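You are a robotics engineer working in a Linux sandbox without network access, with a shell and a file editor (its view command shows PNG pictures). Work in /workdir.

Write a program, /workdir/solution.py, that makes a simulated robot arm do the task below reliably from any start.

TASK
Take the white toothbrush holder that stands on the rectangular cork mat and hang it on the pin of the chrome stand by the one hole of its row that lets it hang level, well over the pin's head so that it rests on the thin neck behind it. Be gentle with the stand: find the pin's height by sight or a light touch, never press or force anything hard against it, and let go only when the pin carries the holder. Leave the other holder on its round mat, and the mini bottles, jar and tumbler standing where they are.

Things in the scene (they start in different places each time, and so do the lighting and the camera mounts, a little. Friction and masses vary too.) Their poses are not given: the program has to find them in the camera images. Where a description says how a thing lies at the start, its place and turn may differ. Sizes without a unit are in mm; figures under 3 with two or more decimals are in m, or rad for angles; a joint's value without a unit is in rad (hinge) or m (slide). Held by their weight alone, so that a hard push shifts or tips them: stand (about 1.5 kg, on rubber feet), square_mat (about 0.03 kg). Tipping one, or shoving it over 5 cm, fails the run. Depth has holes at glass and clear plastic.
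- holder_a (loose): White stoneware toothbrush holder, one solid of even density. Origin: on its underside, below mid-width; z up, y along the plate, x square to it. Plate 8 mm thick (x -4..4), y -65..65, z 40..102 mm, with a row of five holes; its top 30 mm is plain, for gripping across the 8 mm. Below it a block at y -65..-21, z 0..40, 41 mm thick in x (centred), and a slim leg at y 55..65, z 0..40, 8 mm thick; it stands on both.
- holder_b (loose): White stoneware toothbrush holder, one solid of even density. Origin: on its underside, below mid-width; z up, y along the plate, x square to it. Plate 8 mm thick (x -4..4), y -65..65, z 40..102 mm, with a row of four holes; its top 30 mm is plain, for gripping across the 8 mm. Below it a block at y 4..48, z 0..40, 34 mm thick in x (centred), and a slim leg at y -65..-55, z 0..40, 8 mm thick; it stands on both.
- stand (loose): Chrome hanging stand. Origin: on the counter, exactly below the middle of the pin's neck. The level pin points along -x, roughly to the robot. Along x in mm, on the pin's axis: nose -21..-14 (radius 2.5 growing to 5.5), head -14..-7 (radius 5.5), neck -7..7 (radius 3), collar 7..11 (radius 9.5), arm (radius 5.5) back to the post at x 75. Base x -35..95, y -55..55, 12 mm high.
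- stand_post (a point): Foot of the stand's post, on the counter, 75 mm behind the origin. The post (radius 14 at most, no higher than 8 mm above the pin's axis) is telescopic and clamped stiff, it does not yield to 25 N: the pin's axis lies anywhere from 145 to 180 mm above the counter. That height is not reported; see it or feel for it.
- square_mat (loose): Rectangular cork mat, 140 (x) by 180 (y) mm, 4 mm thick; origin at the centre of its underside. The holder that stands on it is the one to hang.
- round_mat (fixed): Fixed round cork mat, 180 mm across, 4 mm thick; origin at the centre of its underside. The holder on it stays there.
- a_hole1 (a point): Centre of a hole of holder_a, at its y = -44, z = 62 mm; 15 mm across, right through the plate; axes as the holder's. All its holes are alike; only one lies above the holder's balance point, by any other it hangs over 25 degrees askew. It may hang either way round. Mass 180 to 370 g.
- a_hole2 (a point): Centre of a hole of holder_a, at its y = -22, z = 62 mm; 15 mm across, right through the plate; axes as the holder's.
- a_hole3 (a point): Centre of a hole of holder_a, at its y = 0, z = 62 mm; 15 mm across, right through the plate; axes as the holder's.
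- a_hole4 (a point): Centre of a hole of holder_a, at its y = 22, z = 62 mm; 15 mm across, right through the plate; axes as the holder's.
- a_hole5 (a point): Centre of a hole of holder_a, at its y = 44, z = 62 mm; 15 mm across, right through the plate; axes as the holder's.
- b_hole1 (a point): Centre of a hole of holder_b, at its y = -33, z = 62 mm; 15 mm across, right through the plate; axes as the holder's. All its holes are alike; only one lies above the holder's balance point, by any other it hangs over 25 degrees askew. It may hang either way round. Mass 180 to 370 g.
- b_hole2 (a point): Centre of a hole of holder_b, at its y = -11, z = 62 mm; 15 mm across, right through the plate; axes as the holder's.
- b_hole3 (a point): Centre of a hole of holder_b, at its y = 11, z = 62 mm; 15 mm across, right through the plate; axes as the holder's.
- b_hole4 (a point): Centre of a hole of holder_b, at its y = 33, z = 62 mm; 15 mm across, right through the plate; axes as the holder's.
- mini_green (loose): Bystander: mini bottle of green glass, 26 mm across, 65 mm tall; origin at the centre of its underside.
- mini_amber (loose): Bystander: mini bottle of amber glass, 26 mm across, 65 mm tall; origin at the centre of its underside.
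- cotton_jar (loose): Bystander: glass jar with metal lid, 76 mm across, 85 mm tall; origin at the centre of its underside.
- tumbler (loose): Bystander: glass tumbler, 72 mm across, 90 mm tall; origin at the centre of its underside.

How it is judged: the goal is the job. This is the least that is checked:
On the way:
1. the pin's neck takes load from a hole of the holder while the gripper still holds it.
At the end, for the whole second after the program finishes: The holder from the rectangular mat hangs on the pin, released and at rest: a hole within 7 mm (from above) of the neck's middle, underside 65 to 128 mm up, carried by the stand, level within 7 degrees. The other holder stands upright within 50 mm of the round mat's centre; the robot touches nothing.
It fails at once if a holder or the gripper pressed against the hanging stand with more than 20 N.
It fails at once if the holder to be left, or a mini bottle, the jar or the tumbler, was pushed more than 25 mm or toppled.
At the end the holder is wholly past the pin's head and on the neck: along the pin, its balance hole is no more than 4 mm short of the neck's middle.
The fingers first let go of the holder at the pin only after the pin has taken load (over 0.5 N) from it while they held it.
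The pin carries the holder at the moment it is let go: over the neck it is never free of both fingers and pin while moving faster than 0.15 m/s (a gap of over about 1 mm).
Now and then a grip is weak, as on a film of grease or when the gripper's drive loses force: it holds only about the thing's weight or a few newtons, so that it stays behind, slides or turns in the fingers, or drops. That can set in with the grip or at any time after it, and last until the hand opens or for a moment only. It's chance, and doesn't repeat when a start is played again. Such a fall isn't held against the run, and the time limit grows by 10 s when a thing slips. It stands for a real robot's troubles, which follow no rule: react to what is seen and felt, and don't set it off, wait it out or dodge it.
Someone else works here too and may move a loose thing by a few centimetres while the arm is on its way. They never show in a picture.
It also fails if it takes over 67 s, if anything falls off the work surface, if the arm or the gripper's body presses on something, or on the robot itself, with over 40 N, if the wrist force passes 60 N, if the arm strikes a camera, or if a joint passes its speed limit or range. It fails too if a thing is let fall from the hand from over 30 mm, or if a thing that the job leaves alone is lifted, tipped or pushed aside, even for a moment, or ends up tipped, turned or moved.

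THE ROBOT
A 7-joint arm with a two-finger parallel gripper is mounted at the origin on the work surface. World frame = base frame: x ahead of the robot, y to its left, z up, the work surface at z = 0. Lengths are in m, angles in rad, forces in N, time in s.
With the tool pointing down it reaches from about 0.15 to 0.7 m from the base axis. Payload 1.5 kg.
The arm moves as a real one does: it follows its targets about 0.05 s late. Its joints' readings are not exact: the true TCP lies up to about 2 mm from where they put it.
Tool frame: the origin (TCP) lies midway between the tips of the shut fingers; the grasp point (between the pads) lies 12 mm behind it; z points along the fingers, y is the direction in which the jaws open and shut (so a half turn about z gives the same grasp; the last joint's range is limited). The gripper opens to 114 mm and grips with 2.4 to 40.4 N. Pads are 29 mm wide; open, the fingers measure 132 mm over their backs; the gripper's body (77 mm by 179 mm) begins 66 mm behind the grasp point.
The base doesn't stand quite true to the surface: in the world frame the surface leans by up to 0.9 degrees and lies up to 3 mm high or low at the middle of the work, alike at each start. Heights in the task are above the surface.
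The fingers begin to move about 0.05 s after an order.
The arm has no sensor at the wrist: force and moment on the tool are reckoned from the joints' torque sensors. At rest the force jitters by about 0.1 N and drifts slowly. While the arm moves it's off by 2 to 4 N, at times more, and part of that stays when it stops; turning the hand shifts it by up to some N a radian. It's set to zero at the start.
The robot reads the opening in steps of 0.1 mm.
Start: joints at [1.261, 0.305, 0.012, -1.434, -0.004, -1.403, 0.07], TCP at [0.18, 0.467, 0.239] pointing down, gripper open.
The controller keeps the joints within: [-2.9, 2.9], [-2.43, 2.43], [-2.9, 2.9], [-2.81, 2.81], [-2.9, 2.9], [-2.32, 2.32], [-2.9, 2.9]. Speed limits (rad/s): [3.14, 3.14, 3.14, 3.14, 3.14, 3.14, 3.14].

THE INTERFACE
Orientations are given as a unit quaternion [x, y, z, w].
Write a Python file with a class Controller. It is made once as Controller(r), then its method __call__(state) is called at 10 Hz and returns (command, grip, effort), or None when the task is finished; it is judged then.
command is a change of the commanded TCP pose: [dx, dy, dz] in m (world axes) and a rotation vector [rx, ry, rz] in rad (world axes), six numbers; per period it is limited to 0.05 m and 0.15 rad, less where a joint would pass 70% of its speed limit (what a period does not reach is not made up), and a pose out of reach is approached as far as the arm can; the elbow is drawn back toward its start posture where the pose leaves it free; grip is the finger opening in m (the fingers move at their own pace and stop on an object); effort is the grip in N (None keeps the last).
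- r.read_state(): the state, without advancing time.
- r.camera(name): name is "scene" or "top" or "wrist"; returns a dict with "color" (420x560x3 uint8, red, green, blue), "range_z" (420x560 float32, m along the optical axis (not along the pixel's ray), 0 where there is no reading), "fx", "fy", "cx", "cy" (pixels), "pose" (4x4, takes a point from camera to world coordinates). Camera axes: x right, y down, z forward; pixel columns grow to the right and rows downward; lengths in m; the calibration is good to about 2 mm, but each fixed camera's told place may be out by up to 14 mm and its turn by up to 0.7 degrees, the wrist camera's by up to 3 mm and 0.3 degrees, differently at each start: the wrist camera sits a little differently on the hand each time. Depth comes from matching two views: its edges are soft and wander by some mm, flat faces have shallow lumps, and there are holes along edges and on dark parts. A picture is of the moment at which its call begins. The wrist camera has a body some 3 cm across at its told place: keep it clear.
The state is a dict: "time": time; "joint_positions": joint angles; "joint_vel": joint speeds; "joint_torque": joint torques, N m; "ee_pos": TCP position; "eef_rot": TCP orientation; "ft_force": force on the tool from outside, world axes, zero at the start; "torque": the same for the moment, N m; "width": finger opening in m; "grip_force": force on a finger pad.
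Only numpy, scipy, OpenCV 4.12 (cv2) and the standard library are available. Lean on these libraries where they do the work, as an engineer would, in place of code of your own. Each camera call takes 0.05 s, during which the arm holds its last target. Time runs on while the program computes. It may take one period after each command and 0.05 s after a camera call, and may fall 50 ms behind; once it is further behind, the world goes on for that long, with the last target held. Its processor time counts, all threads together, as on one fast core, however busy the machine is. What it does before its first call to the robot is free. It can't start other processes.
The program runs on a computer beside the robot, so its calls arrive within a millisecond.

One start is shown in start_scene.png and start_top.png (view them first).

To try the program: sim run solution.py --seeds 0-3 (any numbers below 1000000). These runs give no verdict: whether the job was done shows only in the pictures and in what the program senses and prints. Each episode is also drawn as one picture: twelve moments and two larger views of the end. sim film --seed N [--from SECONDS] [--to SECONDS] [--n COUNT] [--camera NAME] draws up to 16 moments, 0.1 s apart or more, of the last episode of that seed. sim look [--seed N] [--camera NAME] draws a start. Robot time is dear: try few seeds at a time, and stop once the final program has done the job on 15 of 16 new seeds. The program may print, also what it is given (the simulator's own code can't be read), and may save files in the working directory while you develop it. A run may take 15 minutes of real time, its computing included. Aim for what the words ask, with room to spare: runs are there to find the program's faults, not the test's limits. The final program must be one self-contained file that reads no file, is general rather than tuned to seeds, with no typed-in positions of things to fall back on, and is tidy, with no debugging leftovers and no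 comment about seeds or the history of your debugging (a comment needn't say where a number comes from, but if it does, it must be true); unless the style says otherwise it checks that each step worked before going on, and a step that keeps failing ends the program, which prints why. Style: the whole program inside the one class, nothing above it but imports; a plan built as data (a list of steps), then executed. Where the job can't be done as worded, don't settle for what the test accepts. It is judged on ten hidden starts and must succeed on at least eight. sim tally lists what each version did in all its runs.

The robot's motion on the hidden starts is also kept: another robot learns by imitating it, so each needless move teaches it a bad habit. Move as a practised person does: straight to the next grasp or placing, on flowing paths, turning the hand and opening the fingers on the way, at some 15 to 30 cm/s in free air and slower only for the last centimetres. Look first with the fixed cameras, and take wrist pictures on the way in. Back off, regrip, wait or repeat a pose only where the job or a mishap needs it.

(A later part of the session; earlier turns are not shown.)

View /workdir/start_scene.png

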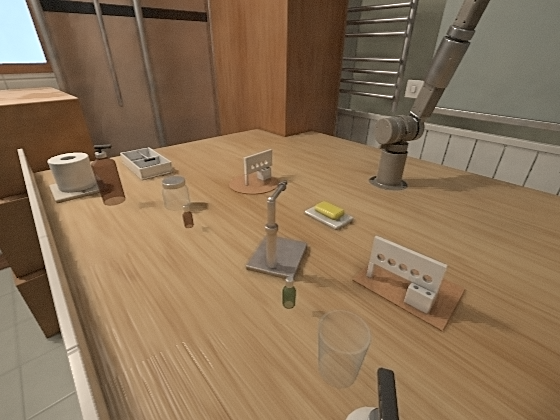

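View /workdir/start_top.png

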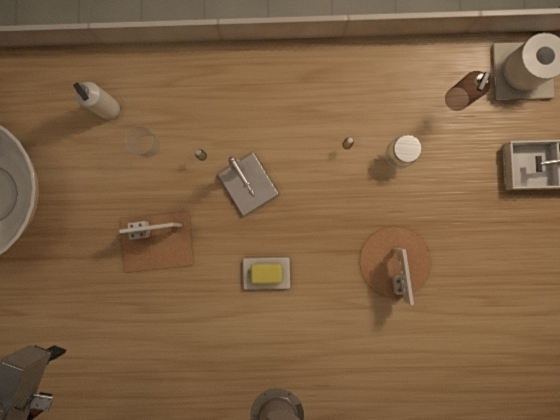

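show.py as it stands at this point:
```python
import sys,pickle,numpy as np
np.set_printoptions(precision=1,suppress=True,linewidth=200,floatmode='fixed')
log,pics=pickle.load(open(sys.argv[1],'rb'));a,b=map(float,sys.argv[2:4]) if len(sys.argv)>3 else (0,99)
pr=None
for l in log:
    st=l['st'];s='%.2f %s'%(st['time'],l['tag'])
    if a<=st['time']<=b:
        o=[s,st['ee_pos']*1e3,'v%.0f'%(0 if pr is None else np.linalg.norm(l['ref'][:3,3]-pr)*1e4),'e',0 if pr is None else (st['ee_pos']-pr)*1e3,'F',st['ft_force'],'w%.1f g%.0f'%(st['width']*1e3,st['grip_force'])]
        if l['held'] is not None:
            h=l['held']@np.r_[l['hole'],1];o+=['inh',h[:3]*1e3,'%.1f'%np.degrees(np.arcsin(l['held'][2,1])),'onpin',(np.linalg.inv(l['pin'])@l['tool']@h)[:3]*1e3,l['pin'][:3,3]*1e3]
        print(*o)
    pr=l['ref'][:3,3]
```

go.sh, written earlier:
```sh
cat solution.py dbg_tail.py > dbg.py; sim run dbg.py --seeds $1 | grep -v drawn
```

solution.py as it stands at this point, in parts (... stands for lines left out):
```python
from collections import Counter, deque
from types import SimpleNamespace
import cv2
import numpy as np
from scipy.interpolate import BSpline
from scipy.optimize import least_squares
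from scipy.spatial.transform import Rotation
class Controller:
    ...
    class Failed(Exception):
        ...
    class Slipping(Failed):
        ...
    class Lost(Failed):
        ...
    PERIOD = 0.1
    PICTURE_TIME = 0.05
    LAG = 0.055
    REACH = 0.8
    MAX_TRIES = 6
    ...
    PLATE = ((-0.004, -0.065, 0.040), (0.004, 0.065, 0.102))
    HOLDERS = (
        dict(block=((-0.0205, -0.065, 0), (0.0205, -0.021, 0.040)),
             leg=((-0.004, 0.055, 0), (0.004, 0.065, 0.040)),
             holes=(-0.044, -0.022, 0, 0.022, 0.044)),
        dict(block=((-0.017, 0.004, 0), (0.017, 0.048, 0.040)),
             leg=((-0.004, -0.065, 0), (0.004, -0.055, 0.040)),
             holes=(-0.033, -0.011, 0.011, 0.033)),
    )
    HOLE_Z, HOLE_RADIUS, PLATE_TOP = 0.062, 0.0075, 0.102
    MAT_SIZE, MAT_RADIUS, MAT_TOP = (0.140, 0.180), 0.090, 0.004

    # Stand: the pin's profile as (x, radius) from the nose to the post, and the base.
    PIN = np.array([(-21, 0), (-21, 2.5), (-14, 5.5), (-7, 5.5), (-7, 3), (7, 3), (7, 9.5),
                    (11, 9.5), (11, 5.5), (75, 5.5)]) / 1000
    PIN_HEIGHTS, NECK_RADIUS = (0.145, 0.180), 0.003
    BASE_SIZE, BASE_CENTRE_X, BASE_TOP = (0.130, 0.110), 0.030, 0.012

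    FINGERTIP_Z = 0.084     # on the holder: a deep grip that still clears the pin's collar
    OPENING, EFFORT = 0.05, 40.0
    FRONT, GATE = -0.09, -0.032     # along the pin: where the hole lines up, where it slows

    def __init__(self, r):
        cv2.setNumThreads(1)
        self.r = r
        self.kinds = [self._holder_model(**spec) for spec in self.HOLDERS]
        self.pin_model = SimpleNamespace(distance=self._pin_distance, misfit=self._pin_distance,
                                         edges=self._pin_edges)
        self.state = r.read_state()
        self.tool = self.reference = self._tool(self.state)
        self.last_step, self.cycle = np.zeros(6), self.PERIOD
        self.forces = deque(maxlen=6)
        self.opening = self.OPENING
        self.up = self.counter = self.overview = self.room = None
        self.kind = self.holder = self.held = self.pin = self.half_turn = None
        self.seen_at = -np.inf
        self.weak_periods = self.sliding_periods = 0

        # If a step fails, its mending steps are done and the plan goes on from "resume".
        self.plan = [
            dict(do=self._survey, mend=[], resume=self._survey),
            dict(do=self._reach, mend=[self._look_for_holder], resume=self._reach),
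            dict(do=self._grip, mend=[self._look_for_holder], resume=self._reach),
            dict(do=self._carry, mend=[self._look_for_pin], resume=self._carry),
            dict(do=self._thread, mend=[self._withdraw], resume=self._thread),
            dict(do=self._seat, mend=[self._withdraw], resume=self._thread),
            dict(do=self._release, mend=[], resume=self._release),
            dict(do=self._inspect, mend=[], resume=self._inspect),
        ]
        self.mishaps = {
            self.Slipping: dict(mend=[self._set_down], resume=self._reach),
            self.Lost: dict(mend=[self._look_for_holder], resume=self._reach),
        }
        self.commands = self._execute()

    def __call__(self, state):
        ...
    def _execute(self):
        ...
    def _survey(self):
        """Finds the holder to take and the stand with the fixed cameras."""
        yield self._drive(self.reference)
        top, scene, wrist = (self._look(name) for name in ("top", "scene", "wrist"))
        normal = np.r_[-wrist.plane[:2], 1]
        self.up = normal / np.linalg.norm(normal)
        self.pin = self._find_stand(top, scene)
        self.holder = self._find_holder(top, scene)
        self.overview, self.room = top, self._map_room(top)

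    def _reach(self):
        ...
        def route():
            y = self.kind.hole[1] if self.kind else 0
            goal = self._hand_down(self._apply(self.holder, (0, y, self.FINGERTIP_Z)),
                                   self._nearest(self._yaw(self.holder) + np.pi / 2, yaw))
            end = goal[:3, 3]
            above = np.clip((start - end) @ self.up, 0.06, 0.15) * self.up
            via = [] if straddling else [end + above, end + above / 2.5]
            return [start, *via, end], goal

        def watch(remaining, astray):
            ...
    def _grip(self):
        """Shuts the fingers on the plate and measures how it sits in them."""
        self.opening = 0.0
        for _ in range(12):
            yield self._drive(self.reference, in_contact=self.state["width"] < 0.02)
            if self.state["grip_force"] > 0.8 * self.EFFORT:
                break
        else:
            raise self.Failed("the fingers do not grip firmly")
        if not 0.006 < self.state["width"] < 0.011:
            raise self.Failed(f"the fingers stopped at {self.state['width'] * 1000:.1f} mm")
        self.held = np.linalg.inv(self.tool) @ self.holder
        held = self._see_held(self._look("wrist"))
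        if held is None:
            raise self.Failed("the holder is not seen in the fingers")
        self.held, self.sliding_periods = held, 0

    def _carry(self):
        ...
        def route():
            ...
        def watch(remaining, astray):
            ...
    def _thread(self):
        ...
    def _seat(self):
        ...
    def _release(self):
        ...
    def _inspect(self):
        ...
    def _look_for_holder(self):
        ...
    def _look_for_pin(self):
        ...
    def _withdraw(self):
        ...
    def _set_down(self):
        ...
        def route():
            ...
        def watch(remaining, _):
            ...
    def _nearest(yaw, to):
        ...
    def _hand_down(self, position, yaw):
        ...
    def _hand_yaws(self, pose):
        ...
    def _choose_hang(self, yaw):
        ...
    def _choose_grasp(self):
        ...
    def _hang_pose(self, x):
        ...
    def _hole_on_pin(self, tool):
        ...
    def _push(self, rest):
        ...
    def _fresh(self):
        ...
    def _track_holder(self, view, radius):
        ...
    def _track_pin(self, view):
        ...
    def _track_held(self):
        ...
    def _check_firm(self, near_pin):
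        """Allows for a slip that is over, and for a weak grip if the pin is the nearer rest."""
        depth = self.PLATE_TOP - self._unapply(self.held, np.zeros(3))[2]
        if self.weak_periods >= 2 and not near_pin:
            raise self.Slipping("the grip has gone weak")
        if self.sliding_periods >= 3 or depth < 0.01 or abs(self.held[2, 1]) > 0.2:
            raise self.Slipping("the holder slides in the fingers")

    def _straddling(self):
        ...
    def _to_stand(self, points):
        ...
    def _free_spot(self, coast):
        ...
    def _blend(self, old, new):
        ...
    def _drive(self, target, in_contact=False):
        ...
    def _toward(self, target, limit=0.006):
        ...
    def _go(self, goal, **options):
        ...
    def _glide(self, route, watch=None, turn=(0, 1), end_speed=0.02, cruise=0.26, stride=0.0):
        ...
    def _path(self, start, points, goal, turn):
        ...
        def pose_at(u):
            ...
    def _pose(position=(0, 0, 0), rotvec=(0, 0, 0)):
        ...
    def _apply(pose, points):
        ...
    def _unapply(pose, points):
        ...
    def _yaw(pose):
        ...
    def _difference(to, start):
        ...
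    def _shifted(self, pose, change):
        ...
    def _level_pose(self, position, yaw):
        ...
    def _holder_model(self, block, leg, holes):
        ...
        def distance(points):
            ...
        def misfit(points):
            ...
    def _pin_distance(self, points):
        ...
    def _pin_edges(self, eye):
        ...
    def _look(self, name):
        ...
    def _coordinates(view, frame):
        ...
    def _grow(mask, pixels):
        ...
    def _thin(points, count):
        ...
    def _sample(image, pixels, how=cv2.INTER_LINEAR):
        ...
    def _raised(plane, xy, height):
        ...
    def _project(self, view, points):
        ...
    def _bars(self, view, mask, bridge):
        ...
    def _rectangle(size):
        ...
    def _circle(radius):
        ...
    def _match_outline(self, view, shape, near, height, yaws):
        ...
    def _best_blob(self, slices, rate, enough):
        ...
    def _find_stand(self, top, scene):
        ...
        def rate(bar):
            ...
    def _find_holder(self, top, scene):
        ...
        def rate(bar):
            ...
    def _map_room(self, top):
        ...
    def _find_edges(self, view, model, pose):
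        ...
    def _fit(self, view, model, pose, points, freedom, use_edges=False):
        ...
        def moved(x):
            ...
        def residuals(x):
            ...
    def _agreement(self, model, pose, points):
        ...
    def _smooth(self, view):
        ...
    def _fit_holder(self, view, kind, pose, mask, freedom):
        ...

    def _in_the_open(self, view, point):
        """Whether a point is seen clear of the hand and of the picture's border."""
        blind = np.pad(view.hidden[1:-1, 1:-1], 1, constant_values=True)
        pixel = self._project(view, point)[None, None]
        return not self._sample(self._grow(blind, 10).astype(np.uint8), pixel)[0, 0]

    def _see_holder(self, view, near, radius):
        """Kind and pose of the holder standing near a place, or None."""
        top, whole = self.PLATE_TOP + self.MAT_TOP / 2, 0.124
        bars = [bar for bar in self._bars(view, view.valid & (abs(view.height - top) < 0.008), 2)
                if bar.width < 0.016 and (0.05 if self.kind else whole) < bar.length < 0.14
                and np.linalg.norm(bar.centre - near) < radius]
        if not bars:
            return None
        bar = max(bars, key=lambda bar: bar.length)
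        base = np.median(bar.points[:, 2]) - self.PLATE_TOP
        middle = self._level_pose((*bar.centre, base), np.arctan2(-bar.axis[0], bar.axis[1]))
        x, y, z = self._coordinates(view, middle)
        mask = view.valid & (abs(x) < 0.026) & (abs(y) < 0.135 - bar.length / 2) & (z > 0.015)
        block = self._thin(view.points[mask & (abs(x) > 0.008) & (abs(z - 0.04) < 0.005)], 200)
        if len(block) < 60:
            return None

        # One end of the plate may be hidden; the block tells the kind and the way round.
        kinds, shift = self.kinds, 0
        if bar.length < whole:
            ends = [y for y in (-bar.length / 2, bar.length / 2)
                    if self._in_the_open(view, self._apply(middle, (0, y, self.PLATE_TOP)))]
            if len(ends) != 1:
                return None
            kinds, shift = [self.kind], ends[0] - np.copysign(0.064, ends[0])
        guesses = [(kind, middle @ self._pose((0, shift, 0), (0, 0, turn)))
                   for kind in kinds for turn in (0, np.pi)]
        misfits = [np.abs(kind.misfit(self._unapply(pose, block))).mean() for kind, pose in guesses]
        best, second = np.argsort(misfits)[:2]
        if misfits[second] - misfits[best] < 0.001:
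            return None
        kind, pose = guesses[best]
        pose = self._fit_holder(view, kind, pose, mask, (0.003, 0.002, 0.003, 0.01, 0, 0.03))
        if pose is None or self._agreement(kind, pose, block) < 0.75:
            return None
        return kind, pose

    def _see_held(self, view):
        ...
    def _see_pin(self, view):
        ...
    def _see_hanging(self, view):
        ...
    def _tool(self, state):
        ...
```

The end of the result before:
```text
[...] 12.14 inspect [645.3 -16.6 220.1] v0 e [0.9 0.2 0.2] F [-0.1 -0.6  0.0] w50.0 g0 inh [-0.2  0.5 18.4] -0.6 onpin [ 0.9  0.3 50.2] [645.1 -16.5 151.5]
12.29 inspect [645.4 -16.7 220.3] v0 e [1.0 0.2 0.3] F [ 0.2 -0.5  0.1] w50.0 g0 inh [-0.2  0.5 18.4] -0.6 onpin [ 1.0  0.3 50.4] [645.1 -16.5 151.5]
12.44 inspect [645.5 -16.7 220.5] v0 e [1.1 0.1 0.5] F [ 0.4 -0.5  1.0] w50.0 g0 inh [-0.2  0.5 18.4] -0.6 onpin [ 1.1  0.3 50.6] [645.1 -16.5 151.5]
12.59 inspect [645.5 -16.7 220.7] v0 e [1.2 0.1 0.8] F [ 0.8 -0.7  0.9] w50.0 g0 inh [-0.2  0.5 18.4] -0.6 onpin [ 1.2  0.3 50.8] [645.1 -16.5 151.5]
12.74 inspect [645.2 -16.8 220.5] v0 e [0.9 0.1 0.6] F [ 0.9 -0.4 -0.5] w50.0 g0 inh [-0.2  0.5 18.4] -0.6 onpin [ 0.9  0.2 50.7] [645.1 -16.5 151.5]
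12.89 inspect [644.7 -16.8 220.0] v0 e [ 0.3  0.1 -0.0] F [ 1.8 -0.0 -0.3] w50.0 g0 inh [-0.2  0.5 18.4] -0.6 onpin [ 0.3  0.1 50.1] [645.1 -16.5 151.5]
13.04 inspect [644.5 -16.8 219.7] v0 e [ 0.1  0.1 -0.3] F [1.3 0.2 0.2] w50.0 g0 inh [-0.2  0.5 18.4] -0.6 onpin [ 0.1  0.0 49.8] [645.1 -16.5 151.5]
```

```bash
cd /workdir && python3 - <<'E'
s=open('solution.py').read()
def R(a,b):
    global s
    assert s.count(a)==1,a
    s=s.replace(a,b)
R('''    FINGERTIP_Z = 0.084     # on the holder: a deep grip that still clears the pin's collar
''','''    # Heights on the holder: the collar's top when it hangs, and the fingertips well over that.
    COLLAR_Z, FINGERTIP_Z = 0.076, 0.086
    PAD_LENGTH = 0.049
''')
R("self.up = self.counter = self.overview = self.room = None","self.up = self.counter = self.overview = self.room = self.fingertips = None")
R('''        self.up = normal / np.linalg.norm(normal)
''','''        self.up = normal / np.linalg.norm(normal)
        self.fingertips = self._see_fingertips(wrist)
''')
R('''            goal = self._hand_down(self._apply(self.holder, (0, y, self.FINGERTIP_Z)),
                                   self._nearest(self._yaw(self.holder) + np.pi / 2, yaw))
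''','''            goal = self._hand_down(self._apply(self.holder, (0, y, self.FINGERTIP_Z)),
                                   self._nearest(self._yaw(self.holder) + np.pi / 2, yaw))
            goal = goal @ self._pose(-self.fingertips)
''')
R('''        self.held, self.sliding_periods = held, 0
''','''        if self._unapply(held, self.fingertips)[2] < self.COLLAR_Z + 0.004:
            raise self.Failed("the grip is too deep to clear the pin's collar")
        self.held, self.sliding_periods = held, 0
''')
R("self._unapply(self.held, np.zeros(3))[2]","self._unapply(self.held, self.fingertips)[2]")
R("depth < 0.01 or","depth < 0.009 or")
R('''    def _see_holder(self''','''    def _see_fingertips(self, view):
        """Where the wrist camera places the fingertips on the tool, from the pads' rear ends."""
        x, _, z = cv2.split(view.in_tool)
        shifts = z[(view.range_z > 0) & (abs(x) < 0.009) & (z < 0)] + self.PAD_LENGTH
        trials = np.arange(-0.006, 0.0061, 0.0002)
        votes = (abs(shifts - trials[:, None]) < 0.001).sum(1)
        if votes.max() < 200:
            raise self.Failed("the wrist camera does not see the pads")
        return np.array([0, 0, trials[votes.argmax()]])

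    def _see_holder(self''')
open('solution.py','w').write(s)
E
awk 'length>100' solution.py; mkdir -p old/r; mv data/r_* old/r/; sh go.sh 106; sh go.sh 115;  for f in data/r_*.pkl; do python3 show.py $f | grep -E "grip|release|seat" | cut -c1-170; done; ls pics | grep -E "106|115"
```

```text
seed 106: ran (13.65 s, 0.2 s of it while the program computed)
  peaks (forces smoothed over 0.04 s; joint_speed as a share of its limit): {'wrist_N': 8.17, 'joint_speed': 0.47}
  printed:
    12.3 s: the holder hangs -1.0 mm from the neck's middle, its hole 4.5 mm below the pin's axis, 1.4 degrees off level
    /workdir/data/r_21743219307.pkl
1 run
seed 115: ran (13.6 s, 0.2 s of it while the program computed)
  peaks (forces smoothed over 0.04 s; joint_speed as a share of its limit): {'wrist_N': 7.44, 'joint_speed': 0.51}
  printed:
    12.2 s: the holder hangs -0.5 mm from the neck's middle, its hole 4.5 mm below the pin's axis, 1.0 degrees off level
    /workdir/data/r_21793157794.pkl
1 run
4.15 grip [523.7 307.2  94.0] v0 e [-0.0  0.4 -1.5] F [-1.0 -1.4  1.9] w50.0 g0
4.25 grip [524.8 307.5  94.0] v0 e [ 1.1  0.7 -1.4] F [-1.5 -1.5  2.8] w47.5 g0
4.35 grip [525.1 307.4  94.0] v0 e [ 1.4  0.6 -1.5] F [-1.2 -1.6  2.3] w37.7 g0
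4.45 grip [524.9 307.0  93.8] v0 e [ 1.2  0.2 -1.7] F [-0.8 -1.8  2.1] w26.6 g0
4.55 grip [524.6 306.9  93.6] v0 e [ 0.9  0.2 -1.9] F [-1.0 -1.0  1.7] w15.4 g0
9.90 seat [573.7 -13.7 171.3] v14 e [-0.9 -0.7 -0.5] F [-2.1 -1.2 -2.1] w7.9 g40 inh [ 0.5  0.8 21.6] -0.1 onpin [-1.1 -0.1 -0.5] [575.1 -12.0 150.3]
10.05 seat [574.9 -13.0 171.1] v15 e [0.3 0.1 0.7] F [-0.0 -1.8 -2.6] w7.9 g40 inh [ 0.5  0.8 21.6] -0.2 onpin [ 0.3 -0.0 -0.7] [575.1 -12.0 150.3]
10.20 seat [576.6 -13.0 170.9] v5 e [ 2.0 -0.0  2.0] F [-0.8 -1.2 -1.5] w7.9 g40 inh [ 0.5  0.8 21.6] -0.2 onpin [ 1.9 -1.0 -0.9] [575.1 -12.0 150.3]
10.35 seat [576.1 -13.0 169.1] v5 e [ 1.4 -0.0  0.8] F [-1.9 -1.9 -2.2] w7.9 g40 inh [ 0.4  0.8 21.5] -0.3 onpin [ 1.3 -0.8 -2.6] [575.1 -12.0 150.3]
10.50 seat [574.5 -13.1 167.9] v5 e [-0.2 -0.1  0.1] F [ 0.4 -2.5 -1.5] w7.9 g40 inh [ 0.4  0.8 21.5] -0.2 onpin [-0.2 -0.0 -3.8] [575.1 -12.0 150.3]
10.65 seat [574.3 -13.1 167.3] v5 e [-0.3 -0.1 -0.1] F [-0.4 -1.4 -1.3] w7.9 g40 inh [ 0.5  0.8 21.5] -0.2 onpin [-0.3  0.1 -4.5] [575.1 -12.0 150.3]
10.80 seat [574.3 -13.1 167.1] v5 e [-0.3 -0.1  0.3] F [-0.5 -0.8  1.2] w7.9 g40 inh [ 0.4  0.8 21.5] -0.2 onpin [-0.3 -0.0 -4.6] [575.1 -12.0 150.3]
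10.95 release [574.7 -13.2 167.0] v0 e [ 0.0 -0.2  0.6] F [-2.2 -2.0  4.7] w7.9 g40 inh [ 0.4  0.8 21.5] -0.3 onpin [-0.1 -0.3 -4.7] [575.1 -12.0 150.3]
11.10 release [576.2 -13.3 165.9] v0 e [ 1.5 -0.3 -0.5] F [-0.7 -1.4  2.1] w10.3 g0 inh [ 0.4  0.8 21.5] -0.3 onpin [ 1.3 -1.1 -5.8] [575.1 -12.0 150.3]
11.20 release [575.8 -13.1 165.5] v0 e [ 1.2 -0.1 -0.8] F [-0.7 -2.4 -0.5] w20.1 g0 inh [ 0.4  0.8 21.5] -0.3 onpin [ 1.0 -0.8 -6.2] [575.1 -12.0 150.3]
11.30 release [574.3 -13.2 165.2] v50 e [-0.3 -0.2 -1.1] F [-0.8 -1.4  1.6] w31.2 g0 inh [ 0.4  0.8 21.5] -0.3 onpin [-0.4 -0.1 -6.5] [575.1 -12.0 150.3]
11.40 release [574.7 -13.1 165.3] v100 e [ 0.1 -0.1 -6.0] F [-0.2 -0.9 -0.8] w42.4 g0 inh [ 0.4  0.8 21.5] -0.3 onpin [-0.0 -0.2 -6.4] [575.1 -12.0 150.3]
11.50 release [571.3 -13.1 171.0] v138 e [ -3.3   0.0 -10.3] F [-1.2 -1.0 -0.3] w49.1 g0 inh [ 0.4  0.8 21.5] -0.3 onpin [-3.2  1.6 -0.7] [575.1 -12.0 150.3]
11.60 release [573.3 -13.4 184.6] v108 e [ -1.3  -0.1 -10.5] F [-0.5 -0.9  0.4] w49.9 g0 inh [ 0.4  0.8 21.5] -0.3 onpin [-1.4  0.4 12.8] [575.1 -12.0 150.3]
11.70 release [575.1 -13.5 198.3] v84 e [ 0.5 -0.1 -7.5] F [-2.0 -2.6  2.7] w50.0 g0 inh [ 0.4  0.8 21.5] -0.3 onpin [ 0.3 -0.5 26.6] [575.1 -12.0 150.3]
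11.80 release [574.2 -13.5 208.6] v65 e [-0.3 -0.1 -5.6] F [-1.2 -1.3  0.7] w50.0 g0 inh [ 0.4  0.8 21.5] -0.3 onpin [-0.4 -0.0 36.9] [575.1 -12.0 150.3]
11.90 release [574.4 -13.5 216.6] v6 e [-0.1 -0.0 -4.2] F [-1.4 -1.0  0.4] w50.0 g0 inh [ 0.4  0.8 21.5] -0.3 onpin [-0.2 -0.1 44.9] [575.1 -12.0 150.3]
5.10 grip [ 608.0 -208.2   90.3] v0 e [ 2.8  1.5 -0.6] F [ 1.1 -2.3 -0.0] w50.0 g0
5.20 grip [ 606.2 -208.1   89.1] v0 e [ 1.0  1.6 -1.8] F [ 1.1 -0.1 -0.2] w47.5 g0
5.30 grip [ 606.9 -208.7   88.4] v0 e [ 1.7  0.9 -2.5] F [ 1.1 -0.8  0.3] w37.7 g0
5.40 grip [ 606.4 -208.8   87.6] v0 e [ 1.2  0.8 -3.3] F [ 1.3  0.5 -0.4] w26.6 g0
5.50 grip [ 606.0 -208.8   87.2] v0 e [ 0.8  0.8 -3.7] F [ 1.0 -0.5  0.2] w15.4 g0
9.85 seat [643.7 -15.5 175.9] v14 e [-0.9  0.4 -0.5] F [-0.0 -1.4 -3.2] w7.9 g40 inh [-0.5  0.8 25.0] -0.6 onpin [-0.9  0.2 -0.5] [645.2 -16.6 151.4]
10.00 seat [647.0 -16.1 175.7] v15 e [ 2.4 -0.2  0.7] F [ 1.3 -0.6 -2.1] w7.9 g40 inh [-0.5  0.8 25.1] -0.7 onpin [ 2.6  0.4 -0.8] [645.2 -16.6 151.4]
10.15 seat [645.3 -15.9 175.3] v5 e [0.7 0.0 1.9] F [ 0.6 -0.7 -3.4] w7.9 g40 inh [-0.6  0.8 25.0] -0.5 onpin [ 0.7  0.1 -1.1] [645.2 -16.6 151.4]
10.30 seat [646.8 -15.8 174.1] v5 e [2.2 0.1 1.2] F [ 0.3  0.2 -2.9] w7.9 g40 inh [-0.7  0.8 25.0] -0.5 onpin [ 2.3  0.5 -2.3] [645.2 -16.6 151.4]
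10.45 seat [645.4 -16.0 172.8] v5 e [ 0.8 -0.1  0.3] F [-0.9  1.1 -1.9] w7.9 g40 inh [-0.7  0.8 25.0] -0.5 onpin [ 0.9 -0.0 -3.7] [645.2 -16.6 151.4]
10.60 seat [645.3 -16.0 172.0] v5 e [ 0.7 -0.1  0.1] F [ 0.1  0.9 -0.4] w7.9 g40 inh [-0.6  0.8 25.0] -0.5 onpin [ 0.7 -0.1 -4.4] [645.2 -16.6 151.4]
10.75 release [645.3 -16.0 171.9] v0 e [ 0.7 -0.1  0.4] F [0.2 1.3 2.0] w7.9 g40 inh [-0.7  0.8 24.9] -0.4 onpin [ 0.8 -0.2 -4.4] [645.2 -16.6 151.4]
10.90 release [646.2 -16.1 171.0] v0 e [ 1.6 -0.3 -0.4] F [ 0.7 -0.4  0.4] w10.3 g0 inh [-0.7  0.8 24.9] -0.4 onpin [ 1.7 -0.1 -5.3] [645.2 -16.6 151.4]
11.00 release [646.9 -16.1 170.6] v0 e [ 2.3 -0.3 -0.9] F [ 0.9 -0.5  0.8] w20.1 g0 inh [-0.7  0.8 24.9] -0.4 onpin [ 2.5  0.1 -5.7] [645.2 -16.6 151.4]
11.10 release [646.1 -16.2 170.2] v50 e [ 1.5 -0.3 -1.2] F [0.9 0.1 0.5] w31.2 g0 inh [-0.7  0.8 24.9] -0.4 onpin [ 1.7 -0.1 -6.1] [645.2 -16.6 151.4]
11.20 release [644.0 -16.1 170.3] v100 e [-0.6 -0.1 -6.1] F [ 1.3  0.4 -0.6] w42.4 g0 inh [-0.7  0.8 24.9] -0.4 onpin [-0.6 -0.6 -6.0] [645.2 -16.6 151.4]
11.30 release [641.6 -16.1 175.9] v138 e [ -2.9  -0.0 -10.5] F [-2.1 -0.8 -1.1] w49.1 g0 inh [-0.7  0.8 24.9] -0.4 onpin [-3.2 -1.2 -0.4] [645.2 -16.6 151.4]
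11.40 release [645.2 -16.2 189.6] v108 e [  0.7  -0.0 -10.6] F [ 0.9 -1.1 -0.4] w49.9 g0 inh [-0.7  0.8 24.9] -0.4 onpin [ 0.7 -0.2 13.3] [645.2 -16.6 151.4]
11.50 release [645.0 -16.5 203.4] v84 e [ 0.6 -0.2 -7.6] F [ 1.3 -0.1  0.0] w50.0 g0 inh [-0.7  0.8 24.9] -0.4 onpin [ 0.7 -0.4 27.0] [645.2 -16.6 151.4]
11.60 release [645.0 -16.5 213.7] v65 e [ 0.6 -0.1 -5.6] F [ 0.4 -1.0 -1.0] w50.0 g0 inh [-0.7  0.8 24.9] -0.4 onpin [ 0.7 -0.2 37.4] [645.2 -16.6 151.4]
11.70 release [644.9 -16.5 221.7] v6 e [ 0.6 -0.0 -4.2] F [1.1 0.1 1.0] w50.0 g0 inh [-0.7  0.8 24.9] -0.4 onpin [ 0.6 -0.2 45.4] [645.2 -16.6 151.4]
film_46_106.png
film_54_115.png
film_56_115.png
film_81_106.png
film_82_115.png
```

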